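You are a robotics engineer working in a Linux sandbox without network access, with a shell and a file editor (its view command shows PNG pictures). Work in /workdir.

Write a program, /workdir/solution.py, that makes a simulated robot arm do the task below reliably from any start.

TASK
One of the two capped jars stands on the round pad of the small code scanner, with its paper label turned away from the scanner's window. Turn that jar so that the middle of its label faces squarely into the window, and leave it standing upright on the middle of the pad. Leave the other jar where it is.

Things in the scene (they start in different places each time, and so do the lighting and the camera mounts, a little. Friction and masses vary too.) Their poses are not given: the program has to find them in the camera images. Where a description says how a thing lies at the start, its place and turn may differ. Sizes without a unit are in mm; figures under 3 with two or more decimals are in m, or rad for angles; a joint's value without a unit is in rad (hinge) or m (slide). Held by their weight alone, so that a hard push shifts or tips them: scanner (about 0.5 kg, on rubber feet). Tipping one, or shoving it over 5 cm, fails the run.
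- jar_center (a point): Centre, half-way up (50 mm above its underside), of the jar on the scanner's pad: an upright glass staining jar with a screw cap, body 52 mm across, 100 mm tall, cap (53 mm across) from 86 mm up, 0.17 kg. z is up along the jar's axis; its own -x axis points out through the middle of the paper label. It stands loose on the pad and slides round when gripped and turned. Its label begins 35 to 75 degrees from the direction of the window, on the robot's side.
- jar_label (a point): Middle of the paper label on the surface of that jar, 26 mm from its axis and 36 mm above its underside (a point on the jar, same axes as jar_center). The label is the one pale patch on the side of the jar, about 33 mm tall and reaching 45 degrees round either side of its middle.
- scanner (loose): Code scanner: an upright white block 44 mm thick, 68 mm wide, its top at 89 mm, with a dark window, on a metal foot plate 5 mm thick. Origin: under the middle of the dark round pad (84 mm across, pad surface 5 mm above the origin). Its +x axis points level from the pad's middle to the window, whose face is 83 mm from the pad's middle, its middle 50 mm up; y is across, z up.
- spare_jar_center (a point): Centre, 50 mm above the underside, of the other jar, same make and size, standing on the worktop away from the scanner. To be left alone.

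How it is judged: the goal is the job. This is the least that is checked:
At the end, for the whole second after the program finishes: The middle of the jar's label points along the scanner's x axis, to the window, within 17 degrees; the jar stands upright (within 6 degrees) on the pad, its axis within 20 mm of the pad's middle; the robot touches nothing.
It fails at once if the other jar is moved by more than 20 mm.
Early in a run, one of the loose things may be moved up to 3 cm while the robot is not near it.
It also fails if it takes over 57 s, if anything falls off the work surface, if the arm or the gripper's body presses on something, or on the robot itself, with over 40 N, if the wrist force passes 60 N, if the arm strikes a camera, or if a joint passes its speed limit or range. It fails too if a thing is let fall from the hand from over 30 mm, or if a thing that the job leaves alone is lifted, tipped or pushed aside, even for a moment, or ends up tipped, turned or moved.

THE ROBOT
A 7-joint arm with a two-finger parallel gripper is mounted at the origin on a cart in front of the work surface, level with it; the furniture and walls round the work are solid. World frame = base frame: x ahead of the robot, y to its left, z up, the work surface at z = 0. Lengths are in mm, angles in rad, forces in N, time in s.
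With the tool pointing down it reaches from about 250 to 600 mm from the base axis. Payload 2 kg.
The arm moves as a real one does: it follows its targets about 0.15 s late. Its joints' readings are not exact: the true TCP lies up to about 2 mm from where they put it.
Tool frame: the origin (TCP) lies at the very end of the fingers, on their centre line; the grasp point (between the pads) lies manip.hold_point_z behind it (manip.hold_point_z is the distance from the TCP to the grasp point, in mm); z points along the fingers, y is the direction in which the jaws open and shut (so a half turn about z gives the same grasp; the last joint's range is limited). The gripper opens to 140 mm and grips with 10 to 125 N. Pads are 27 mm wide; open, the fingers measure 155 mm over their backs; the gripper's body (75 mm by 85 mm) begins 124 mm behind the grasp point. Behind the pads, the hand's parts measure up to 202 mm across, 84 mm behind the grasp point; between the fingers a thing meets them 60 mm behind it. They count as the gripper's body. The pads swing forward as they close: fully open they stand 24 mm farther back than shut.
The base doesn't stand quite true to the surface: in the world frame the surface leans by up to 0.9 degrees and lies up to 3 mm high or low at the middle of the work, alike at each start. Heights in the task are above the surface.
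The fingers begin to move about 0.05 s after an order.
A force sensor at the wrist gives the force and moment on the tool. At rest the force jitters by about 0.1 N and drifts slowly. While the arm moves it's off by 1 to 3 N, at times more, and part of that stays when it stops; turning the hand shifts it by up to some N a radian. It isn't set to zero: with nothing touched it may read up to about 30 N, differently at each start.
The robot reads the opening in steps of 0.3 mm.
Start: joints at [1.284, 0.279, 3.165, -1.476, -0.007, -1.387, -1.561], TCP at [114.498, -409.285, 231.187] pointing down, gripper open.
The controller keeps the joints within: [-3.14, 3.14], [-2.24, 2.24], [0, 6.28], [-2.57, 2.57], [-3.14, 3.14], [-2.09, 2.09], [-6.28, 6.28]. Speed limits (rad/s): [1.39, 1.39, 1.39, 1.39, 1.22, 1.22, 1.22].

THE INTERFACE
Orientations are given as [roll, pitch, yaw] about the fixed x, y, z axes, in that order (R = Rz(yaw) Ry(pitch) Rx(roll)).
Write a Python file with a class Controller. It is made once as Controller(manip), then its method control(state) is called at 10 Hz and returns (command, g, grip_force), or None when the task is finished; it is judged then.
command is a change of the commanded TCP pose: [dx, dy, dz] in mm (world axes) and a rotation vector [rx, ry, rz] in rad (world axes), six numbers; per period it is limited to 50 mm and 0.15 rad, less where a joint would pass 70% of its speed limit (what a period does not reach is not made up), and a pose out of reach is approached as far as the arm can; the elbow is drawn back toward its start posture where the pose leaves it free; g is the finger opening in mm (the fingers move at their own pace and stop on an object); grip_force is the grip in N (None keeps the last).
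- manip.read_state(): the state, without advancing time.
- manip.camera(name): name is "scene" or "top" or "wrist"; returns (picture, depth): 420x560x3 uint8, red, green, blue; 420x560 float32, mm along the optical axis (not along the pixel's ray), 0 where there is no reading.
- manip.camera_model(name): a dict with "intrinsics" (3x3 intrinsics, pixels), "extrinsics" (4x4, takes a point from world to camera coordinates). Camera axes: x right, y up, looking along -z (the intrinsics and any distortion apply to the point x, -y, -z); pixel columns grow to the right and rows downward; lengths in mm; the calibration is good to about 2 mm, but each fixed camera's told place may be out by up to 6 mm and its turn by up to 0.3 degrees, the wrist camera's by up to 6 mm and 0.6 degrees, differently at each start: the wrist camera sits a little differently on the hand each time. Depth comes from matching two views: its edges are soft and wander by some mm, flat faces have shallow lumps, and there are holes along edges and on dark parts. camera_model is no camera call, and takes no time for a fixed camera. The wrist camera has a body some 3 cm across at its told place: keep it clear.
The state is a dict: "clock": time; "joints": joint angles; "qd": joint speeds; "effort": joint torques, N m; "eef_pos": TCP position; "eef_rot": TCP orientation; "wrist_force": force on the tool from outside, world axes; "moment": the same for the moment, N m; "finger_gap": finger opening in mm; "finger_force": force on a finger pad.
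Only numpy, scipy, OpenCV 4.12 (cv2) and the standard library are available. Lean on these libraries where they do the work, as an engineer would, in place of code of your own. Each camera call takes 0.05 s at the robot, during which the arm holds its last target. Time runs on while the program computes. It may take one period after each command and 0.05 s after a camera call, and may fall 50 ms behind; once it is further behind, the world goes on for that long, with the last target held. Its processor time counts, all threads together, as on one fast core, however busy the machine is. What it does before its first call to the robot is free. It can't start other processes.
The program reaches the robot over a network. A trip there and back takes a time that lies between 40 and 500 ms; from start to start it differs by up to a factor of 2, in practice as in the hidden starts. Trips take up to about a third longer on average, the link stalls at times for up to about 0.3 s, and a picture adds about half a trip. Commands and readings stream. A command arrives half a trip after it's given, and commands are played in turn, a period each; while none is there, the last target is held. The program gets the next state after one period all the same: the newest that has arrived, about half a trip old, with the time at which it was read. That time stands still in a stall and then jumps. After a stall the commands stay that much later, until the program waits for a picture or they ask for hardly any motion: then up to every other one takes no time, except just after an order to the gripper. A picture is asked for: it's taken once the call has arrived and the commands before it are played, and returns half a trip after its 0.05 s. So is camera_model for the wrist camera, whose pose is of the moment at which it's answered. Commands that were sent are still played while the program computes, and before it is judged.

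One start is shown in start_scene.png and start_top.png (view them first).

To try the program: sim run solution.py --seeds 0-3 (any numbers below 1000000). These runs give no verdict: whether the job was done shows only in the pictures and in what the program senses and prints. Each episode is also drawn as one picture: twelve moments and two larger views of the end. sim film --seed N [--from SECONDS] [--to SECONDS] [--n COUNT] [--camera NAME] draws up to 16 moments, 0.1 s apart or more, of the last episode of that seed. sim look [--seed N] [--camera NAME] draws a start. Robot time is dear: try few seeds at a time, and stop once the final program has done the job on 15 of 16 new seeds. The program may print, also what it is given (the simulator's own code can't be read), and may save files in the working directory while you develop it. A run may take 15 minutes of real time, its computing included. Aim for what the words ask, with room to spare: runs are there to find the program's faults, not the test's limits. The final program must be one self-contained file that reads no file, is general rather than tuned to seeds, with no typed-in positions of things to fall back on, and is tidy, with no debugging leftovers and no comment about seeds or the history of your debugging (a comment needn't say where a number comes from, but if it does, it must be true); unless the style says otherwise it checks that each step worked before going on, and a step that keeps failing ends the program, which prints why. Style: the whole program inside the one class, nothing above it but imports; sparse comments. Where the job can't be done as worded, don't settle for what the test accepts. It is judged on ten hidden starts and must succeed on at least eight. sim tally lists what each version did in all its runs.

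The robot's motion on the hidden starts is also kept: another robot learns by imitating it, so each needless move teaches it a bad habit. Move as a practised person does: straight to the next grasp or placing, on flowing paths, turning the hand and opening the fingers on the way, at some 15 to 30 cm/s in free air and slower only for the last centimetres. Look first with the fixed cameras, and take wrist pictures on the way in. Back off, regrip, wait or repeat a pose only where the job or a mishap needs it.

View /workdir/start_scene.png

View /workdir/start_top.png

```bash
cd /workdir; ls -la; sim --help; sim run --help; sim look --help; sim film --help; nproc; python3 -V; python3 -c "import matplotlib; print(matplotlib.__version__)"
```

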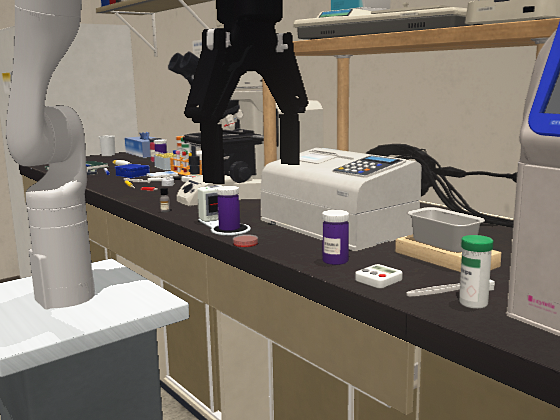

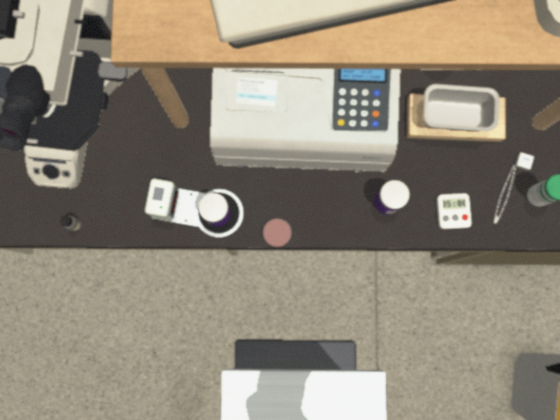

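```text
total 664
drwxr-xr-x  3 agent agent   4096 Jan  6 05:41 .
drwxr-xr-x 23 root  root    4096 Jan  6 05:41 ..
drwxr-xr-x  2 agent agent   4096 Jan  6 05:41 pics
-rw-r--r--  1 agent agent 329940 Jan  1  1970 start_scene.png
-rw-r--r--  1 agent agent 332058 Jan  1  1970 start_top.png
usage: sim [-h] {run,look,film,tally} ...

positional arguments:
  {run,look,film,tally}

options:
  -h, --help            show this help message and exit
usage: sim run [-h] [--seeds SEEDS] [--film] program

positional arguments:
  program

options:
  -h, --help     show this help message and exit
  --seeds SEEDS
  --film
usage: sim look [-h] [--seed SEED] [--camera CAMERA]

options:
  -h, --help       show this help message and exit
  --seed SEED
  --camera CAMERA
usage: sim film [-h] [--seed SEED] [--from START] [--to STOP] [--n N]
                [--camera CAMERA]

options:
  -h, --help       show this help message and exit
  --seed SEED
  --from START
  --to STOP
  --n N
  --camera CAMERA
4
Python 3.13.15
Traceback (most recent call last):
  File "<string>", line 1, in <module>
    import matplotlib; print(matplotlib.__version__)
    ^^^^^^^^^^^^^^^^^
ModuleNotFoundError: No module named 'matplotlib'
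```

```bash
cd /workdir; mkdir -p data; cat > grab.py <<'E'
import numpy as np, time, pickle, os
class Controller:
    def __init__(s, manip):
        s.m=manip
        print('hold',manip.hold_point_z, [a for a in dir(manip) if not a.startswith('_')])
    def control(s,state):
        d={'state':state}
        for c in ('top','scene','wrist'):
            d[c]=s.m.camera(c); d[c+'_m']=s.m.camera_model(c)
            print(c,s.m.read_state()['clock'])
        n=len(os.listdir('data'))
        pickle.dump(d,open(f'data/g{n}.pkl','wb'))
        if n==0:
            print(state)
            for c in ('top','scene','wrist'): print(d[c+'_m'])
        print('saved',n)
        return None
E
sim run grab.py --seeds 0-5; ls data pics
```

```text
seed 0: ran (2.83 s)
  peaks (forces smoothed over 0.04 s; joint_speed as a share of its limit): {'wrist_N': 0.01, 'joint_speed': 0.0}
  printed:
    hold 18.8 ['Unreachable', 'camera', 'camera_model', 'hold_point_z', 'read_state']
    top 0.3
    scene 0.725
    wrist 1.4083
    saved 1
seed 1: ran (3.56 s)
  peaks (forces smoothed over 0.04 s; joint_speed as a share of its limit): {'wrist_N': 0.01, 'joint_speed': 0.0}
  printed:
    hold 18.8 ['Unreachable', 'camera', 'camera_model', 'hold_point_z', 'read_state']
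    top 0.45
    scene 1.05
    wrist 2.075
    saved 3
seed 2: ran (3.06 s)
  peaks (forces smoothed over 0.04 s; joint_speed as a share of its limit): {'wrist_N': 0.01, 'joint_speed': 0.0}
  printed:
    hold 18.8 ['Unreachable', 'camera', 'camera_model', 'hold_point_z', 'read_state']
    top 0.325
    scene 0.8167
    wrist 1.6167
    saved 2
seed 3: ran (2.81 s)
  peaks (forces smoothed over 0.04 s; joint_speed as a share of its limit): {'wrist_N': 0.01, 'joint_speed': 0.0}
  printed:
    hold 18.8 ['Unreachable', 'camera', 'camera_model', 'hold_point_z', 'read_state']
    top 0.3
    scene 0.7083
    wrist 1.3833
    {'clock': 0.0, 'joints': array([ 1.28391931,  0.27861302,  3.1650942 , -1.47639505, -0.00654453,
           -1.38669974, -1.5610803 ]), 'qd': array([ 1.68427879e-04,  6.68542083e-04, -3.61653995e-04, -8.76034079e-04,
            1.33755084e-04, -5.73187798e-04,  8.19227930e-08]), 'effort': array([-6.00620900e-02, -1.47511117e+01, -1.18871701e-01,  9.16080988e+00,
           -1.47101613e-02,  9.22625250e-02,  4.99870204e-02]), 'eef_pos': array([ 114.47197607, -409.29359445,  231.18308484]), 'eef_rot': array([ 3.14156402e+00,  3.85266889e-05, -1.29799716e+00]), 'wrist_force': array([3.3571305 , 0.02325275, 0.38529727]), 'moment': array([-0.00506442, -0.04618168,  0.02296056]), 'finger_force': 0.0, 'finger_gap': 139.92000000000002}
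    {'intrinsics': array([[692.32161315,   0.        , 274.99483449],
           [  0.        , 692.32161315, 206.41403006],
           [  0.        ,   0.        ,   1.        ]]), 'extrinsics': array([[-1.24569216e-02, -9.99902281e-01, -6.34454930e-03,
             5.50104138e+01],
           [ 9.93230478e-01, -1.31061537e-02,  1.15418568e-01,
            -4.64592005e+02],
           [-1.15490442e-01, -4.86383969e-03,  9.93296683e-01,
            -1.33970646e+03],
           [ 0.00000000e+00,  0.00000000e+00,  0.00000000e+00,
             1.00000000e+00]])}
    {'intrinsics': array([[574.73867796,   0.        , 270.26915344],
           [  0.        , 574.73867796, 203.61747742],
           [  0.        ,   0.        ,   1.        ]]), 'extrinsics': array([[ 8.12389687e-01, -5.82745032e-01,  2.07659304e-02,
            -3.41175712e+02],
           [ 1.23082069e-01,  2.06177616e-01,  9.70742806e-01,
            -1.35283434e+02],
           [-5.69977017e-01, -7.86065531e-01,  2.39222033e-01,
            -9.82445406e+02],
           [ 0.00000000e+00,  0.00000000e+00,  0.00000000e+00,
             1.00000000e+00]])}
    {'intrinsics': array([[358.01071253,   0.        , 276.07313019],
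           [  0.        , 358.01071253, 211.16340049],
           [  0.        ,   0.        ,   1.        ]]), 'extrinsics': array([[ 9.63038465e-01,  2.69363851e-01,  1.73742591e-04,
             6.77514103e+00],
           [-2.66078878e-01,  9.51393954e-01, -1.55085701e-01,
             4.40427723e+02],
           [-4.19397795e-02,  1.49307267e-01,  9.87901005e-01,
            -4.03694452e+02],
           [ 0.00000000e+00,  0.00000000e+00,  0.00000000e+00,
             1.00000000e+00]])}
    saved 0
seed 4: ran (3.68 s)
  peaks (forces smoothed over 0.04 s; joint_speed as a share of its limit): {'wrist_N': 0.01, 'joint_speed': 0.0}
  printed:
    hold 18.8 ['Unreachable', 'camera', 'camera_model', 'hold_point_z', 'read_state']
    top 0.4667
    scene 1.1167
    wrist 2.1833
    saved 5
seed 5: ran (3.54 s)
  peaks (forces smoothed over 0.04 s; joint_speed as a share of its limit): {'wrist_N': 0.01, 'joint_speed': 0.0}
  printed:
    hold 18.8 ['Unreachable', 'camera', 'camera_model', 'hold_point_z', 'read_state']
    top 0.4167
    scene 1.0417
    wrist 2.0333
    saved 4
6 run
data:
g0.pkl
g1.pkl
g2.pkl
g3.pkl
g4.pkl
g5.pkl

pics:
```

```bash
cd /workdir; cat > v.py <<'E'
import pickle,numpy as np,cv2
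np.set_printoptions(precision=3,suppress=True)
def cloud(dep,m):
    K=m['intrinsics'];T=np.linalg.inv(m['extrinsics'])
    v,u=np.mgrid[:420,:560]
    P=np.stack([(u-K[0,2])/K[0,0]*dep,-(v-K[1,2])/K[1,1]*dep,-dep],-1)
    return P@T[:3,:3].T+T[:3,3]
if __name__=='__main__':
  rows=[];r2=[]
  for i in range(6):
    d=pickle.load(open(f'data/g{i}.pkl','rb'))
    im,dep=d['top'];P=cloud(dep,d['top_m'])
    h=cv2.applyColorMap(np.clip((P[...,2]+20)*1.7,0,255).astype(np.uint8),cv2.COLORMAP_TURBO);h[dep==0]=0
    rows.append(np.hstack([cv2.resize(x[110:280],None,fx=1.6,fy=1.6) for x in (im[...,::-1],h)]))
    r2.append(cv2.resize(d['scene'][0][140:300,130:430,::-1],None,fx=2.5,fy=2.5,interpolation=cv2.INTER_CUBIC))
    print([np.linalg.inv(d[c+'_m']['extrinsics'])[:3,3] for c in ('top','scene','wrist')])
  cv2.imwrite('a.png',np.vstack(rows))
  cv2.imwrite('b.png',np.vstack([np.hstack(r2[i:i+2]) for i in (0,2,4)]))
  cv2.imwrite('c.png',d['wrist'][0][...,::-1])
E
python3 v.py
```

View /workdir/a.png

View /workdir/b.png

View /workdir/c.png

```text
[array([ 307.409,   42.4  , 1384.698]), array([-266.153, -943.193,  373.433]), array([  93.733, -360.571,  467.113])]
[array([ 306.016,   61.084, 1365.444]), array([-271.104, -954.54 ,  360.575]), array([  93.733, -360.579,  467.123])]
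[array([ 292.184,   42.815, 1389.856]), array([-275.727, -954.859,  369.19 ]), array([  93.733, -360.555,  467.092])]
[array([ 305.77 ,   50.404, 1360.937]), array([-254.92 , -936.161,  363.206]), array([  93.733, -360.577,  467.106])]
[array([ 282.51 ,   48.735, 1387.654]), array([-264.195, -926.883,  361.87 ]), array([  93.733, -360.555,  467.102])]
[array([ 307.943,   48.618, 1357.52 ]), array([-259.608, -932.408,  384.893]), array([  93.733, -360.585,  467.104])]
```

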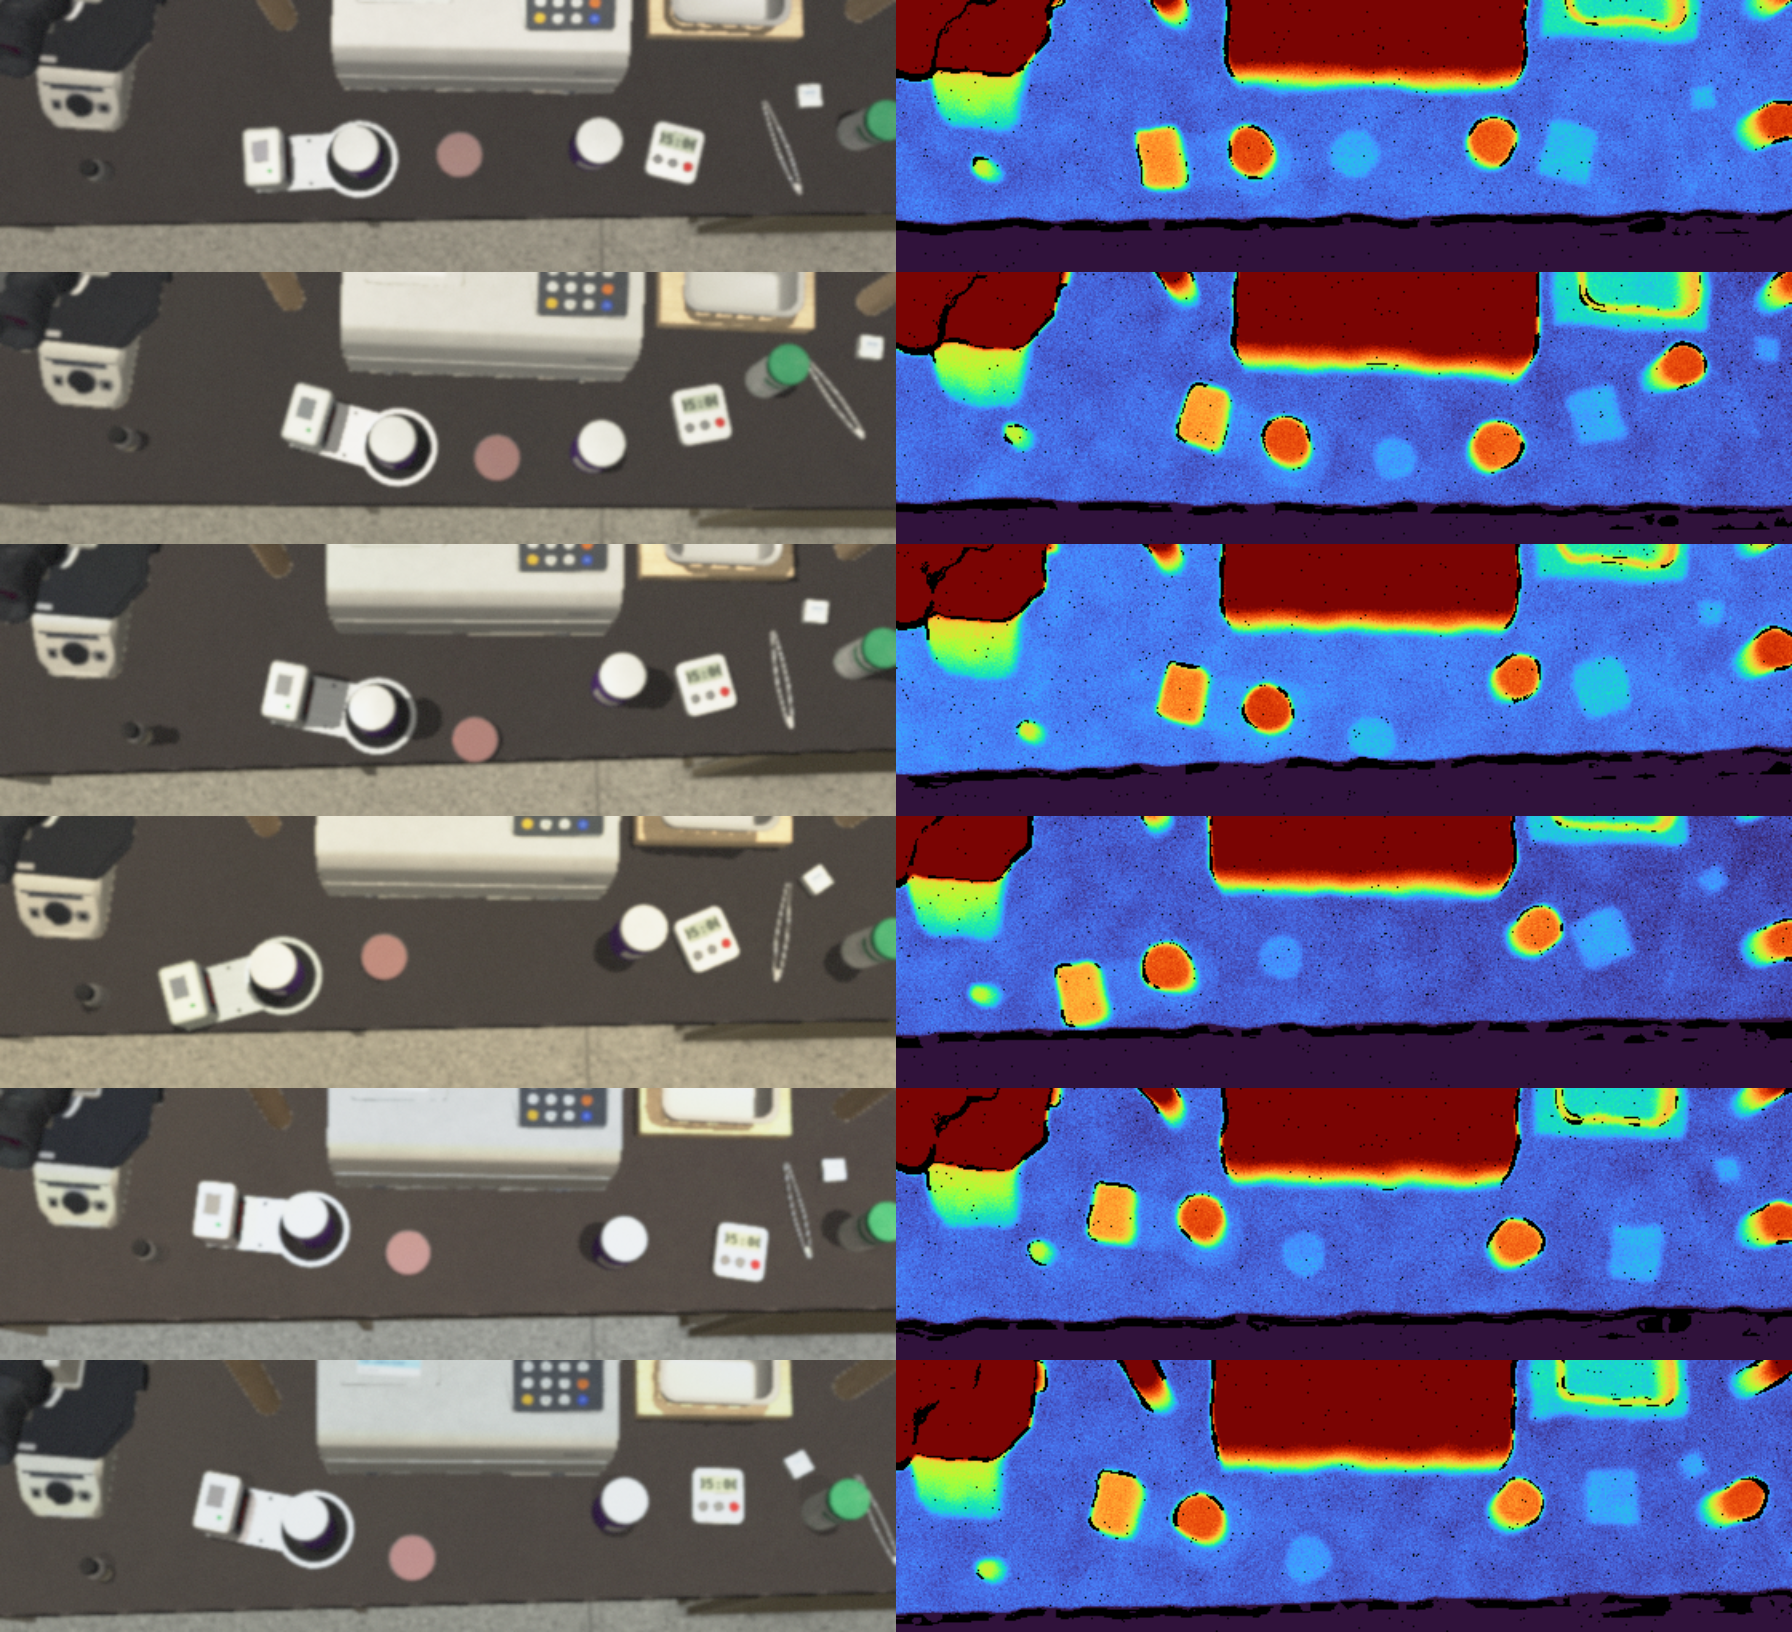

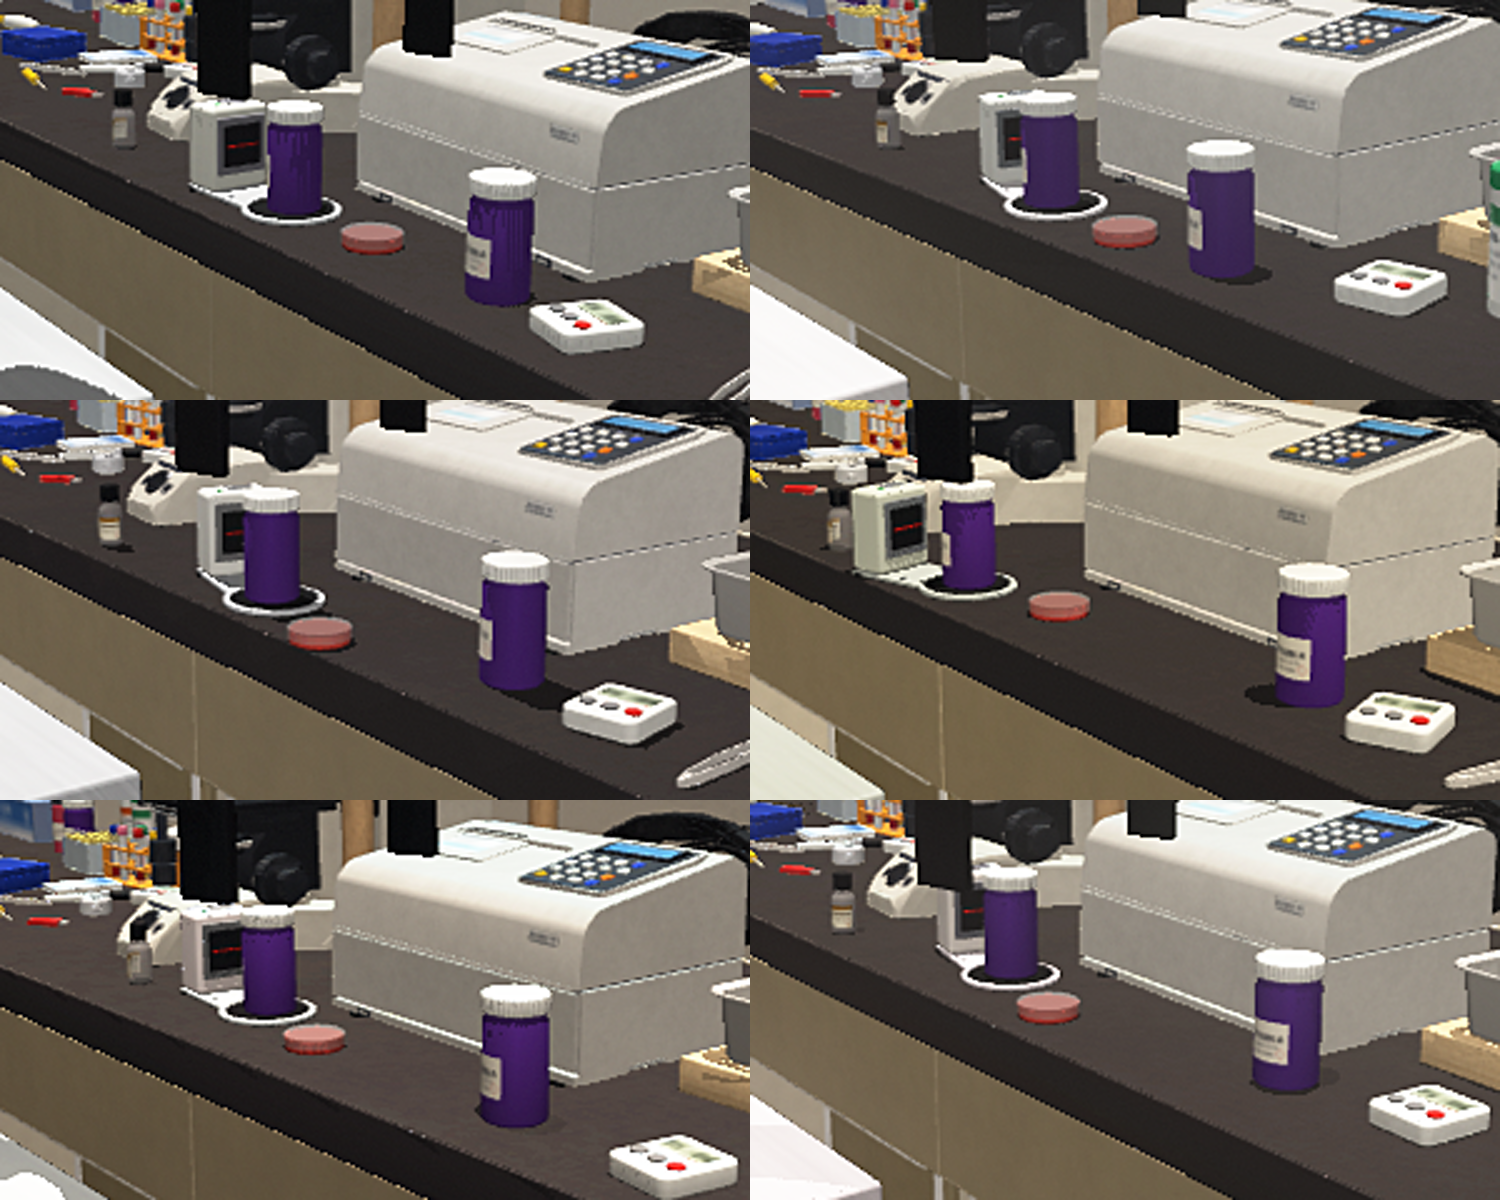

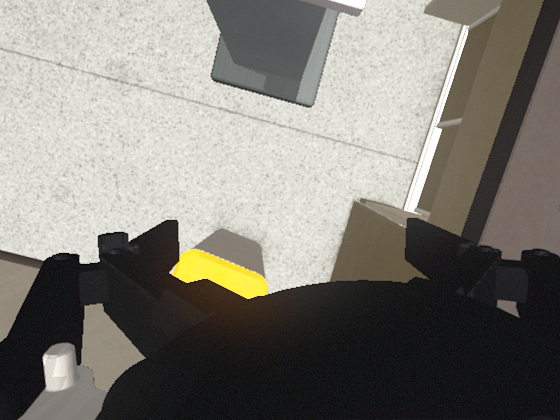

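```bash
cd /workdir; cat > v2.py <<'E'
from v import *
from scipy.spatial.transform import Rotation as R
for i in range(6):
    d=pickle.load(open(f'data/g{i}.pkl','rb'))
    im,dep=d['top'];P=cloud(dep,d['top_m'])
    z=P[...,2]
    t=(dep>0)&(abs(z)<15)&(P[...,0]>300)
    print(i,'table',np.median(z[t]),z[t].std(),'edge',np.percentile(P[...,0][t],1))
    m=((z>70)&(z<300)&(dep>0)).astype(np.uint8)
    n,L=cv2.connectedComponents(m)
    for k in range(1,n):
        q=P[L==k]
        if len(q)<200: continue
        h=np.percentile(q[:,2],70); q2=q[q[:,2]>h-10]
        r=cv2.minAreaRect(q2[:,:2].astype(np.float32))
        print('  ',len(q),np.round(r[0]),np.round(r[1]),round(r[2]),round(h,1),'xmin',q[:,0].min().round())
    s=(z>300)&(dep>0)&(P[...,0]>350)&(abs(P[...,1])<300)
    print(' shelf',np.percentile(P[s],[1,50],axis=0))
    st=d['state'];T=np.eye(4);T[:3,:3]=R.from_euler('xyz',st['eef_rot']).as_matrix();T[:3,3]=st['eef_pos']
    if i<2:print(np.linalg.inv(T)@np.linalg.inv(d['wrist_m']['extrinsics']),d['wrist_m']['intrinsics'])
W=[]
for i in range(6):
    d=pickle.load(open(f'data/g{i}.pkl','rb'));im,dep=d['wrist']
    h=cv2.applyColorMap(np.clip(dep*.8,0,255).astype(np.uint8),cv2.COLORMAP_TURBO);h[dep==0]=0
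    W.append(np.hstack([im[170:330,:,::-1],h[170:330]]))
cv2.imwrite('a.png',np.vstack(W))
E
python3 v2.py
```

View /workdir/a.png

```text
0 table -0.1818034283680845 4.243815388518871 edge 392.9330218995917
   1545 [754. 365.] [40. 99.] 55 260.9 xmin 702.0
   4484 [611. 382.] [139. 205.] 62 195.4 xmin 544.0
   16105 [631.  -1.] [336. 123.] 89 162.5 xmin 543.0
   757 [650. 242.] [28. 40.] 37 230.1 xmin 630.0
   703 [ 659. -305.] [147.  85.] 82 80.1 xmin 609.0
   331 [ 646. -472.] [28. 14.] 14 128.7 xmin 630.0
   488 [ 489. -464.] [36. 36.] 89 108.8 xmin 469.0
   629 [ 473. -134.] [45. 47.] 59 100.2 xmin 446.0
   623 [463. 150.] [47. 45.] 46 104.6 xmin 437.0
   794 [457. 258.] [68. 43.] 11 89.0 xmin 425.0
 shelf [[ 616.735 -293.933  383.525]
 [ 656.944   -0.845  441.027]]
[[   0.      -0.988   -0.155  -52.518]
 [  -1.      -0.       0.       6.852]
 [  -0.       0.155   -0.988 -235.928]
 [   0.       0.       0.       1.   ]] [[358.011   0.    276.073]
 [  0.    358.011 211.163]
 [  0.      0.      1.   ]]
1 table -2.2354815231108205 4.645437727625647 edge 395.95631317702583
   6216 [668. 381.] [114. 289.] 67 196.3 xmin 553.0
   683 [659. 254.] [46. 34.] 31 241.6 xmin 635.0
   16806 [639.   3.] [340. 124.] 89 161.1 xmin 543.0
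   532 [ 658. -301.] [142.  83.] 87 77.8 xmin 614.0
   561 [ 550. -341.] [40. 46.] 23 104.5 xmin 529.0
   824 [490. 218.] [46. 65.] 78 87.0 xmin 455.0
   633 [460. 120.] [48. 45.] 9 103.2 xmin 435.0
   672 [ 456. -124.] [47. 52.] 26 98.6 xmin 429.0
 shelf [[ 619.933 -294.35   387.827]
 [ 663.393   -7.157  439.592]]
[[   0.      -0.988   -0.155  -52.495]
 [  -1.      -0.       0.       6.861]
 [  -0.       0.155   -0.988 -235.922]
 [   0.       0.       0.       1.   ]] [[358.011   0.    276.073]
 [  0.    358.011 211.163]
 [  0.      0.      1.   ]]
2 table 2.793064284434422 4.220296750902121 edge 396.9782924825862
   6237 [668. 385.] [114. 282.] 67 201.8 xmin 552.0
   16501 [637.   6.] [338. 126.] 90 166.6 xmin 545.0
   746 [650. 259.] [30. 39.] 6 224.1 xmin 634.0
   797 [ 661. -298.] [145.  86.] 85 82.0 xmin 614.0
   449 [ 655. -471.] [20. 37.] 89 145.4 xmin 635.0
   542 [ 503. -467.] [41. 39.] 90 109.7 xmin 482.0
   556 [ 480. -165.] [43. 46.] 15 101.3 xmin 458.0
   786 [474. 233.] [44. 61.] 80 92.4 xmin 440.0
   647 [450. 131.] [50. 45.] 64 109.2 xmin 427.0
 shelf [[ 619.578 -293.513  380.648]
 [ 658.328    8.749  444.143]]
3 table -4.670578672378497 5.114342141247092 edge 390.07124916097075
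   6071 [650. 399.] [104. 278.] 66 194.1 xmin 527.0
   16616 [628.   7.] [344. 126.] 90 158.0 xmin 536.0
   762 [643. 256.] [30. 34.] 34 248.6 xmin 627.0
   378 [ 670. -306.] [140.  73.] 60 75.5 xmin 609.0
   402 [ 644. -464.] [35. 21.] 2 142.1 xmin 626.0
   583 [ 487. -190.] [42. 49.] 43 95.7 xmin 465.0
   366 [ 471. -466.] [28. 36.] 89 101.1 xmin 452.0
   671 [452. 240.] [47. 47.] 3 102.7 xmin 428.0
   806 [425. 343.] [67. 42.] 11 85.1 xmin 390.0
 shelf [[ 612.307 -293.47   371.272]
 [ 646.728    5.81   436.266]]
4 table -2.4401855988935495 4.579700827577668 edge 391.12812164874566
   6136 [667. 377.] [118. 292.] 66 197.1 xmin 546.0
   16250 [632.   5.] [341. 129.] 89 161.1 xmin 540.0
   746 [639. 249.] [22. 30.] 16 242.3 xmin 628.0
   474 [ 649. -471.] [20. 36.] 89 149.9 xmin 628.0
   487 [ 673. -312.] [144.  76.] 56 77.7 xmin 607.0
   723 [510. 315.] [45. 61.] 81 86.7 xmin 478.0
   614 [499. 205.] [47. 44.] 45 103.6 xmin 472.0
   477 [ 480. -472.] [35. 40.] 88 105.4 xmin 460.0
   616 [ 463. -168.] [51. 45.] 73 97.5 xmin 440.0
 shelf [[ 614.483 -293.762  386.291]
 [ 657.735    0.586  437.466]]
5 table -2.7798021633902863 4.694936978419036 edge 386.9252568417879
   2018 [784. 360.] [98. 75.] 35 269.9 xmin 728.0
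   4782 [612. 407.] [ 98. 202.] 62 193.5 xmin 524.0
   16293 [625.   3.] [339. 132.] 90 159.0 xmin 537.0
   684 [637. 250.] [31. 34.] 19 241.8 xmin 624.0
   520 [ 664. -306.] [150.  73.] 66 77.3 xmin 603.0
   426 [ 639. -467.] [36. 19.] 0 145.3 xmin 620.0
   818 [503. 297.] [43. 65.] 76 88.0 xmin 468.0
   593 [ 487. -173.] [45. 46.] 50 94.0 xmin 465.0
   574 [ 481. -428.] [36. 48.] 33 104.2 xmin 461.0
   652 [482. 198.] [50. 44.] 64 102.8 xmin 457.0
 shelf [[ 610.193 -293.781  384.527]
 [ 657.782    6.16   436.866]]
```

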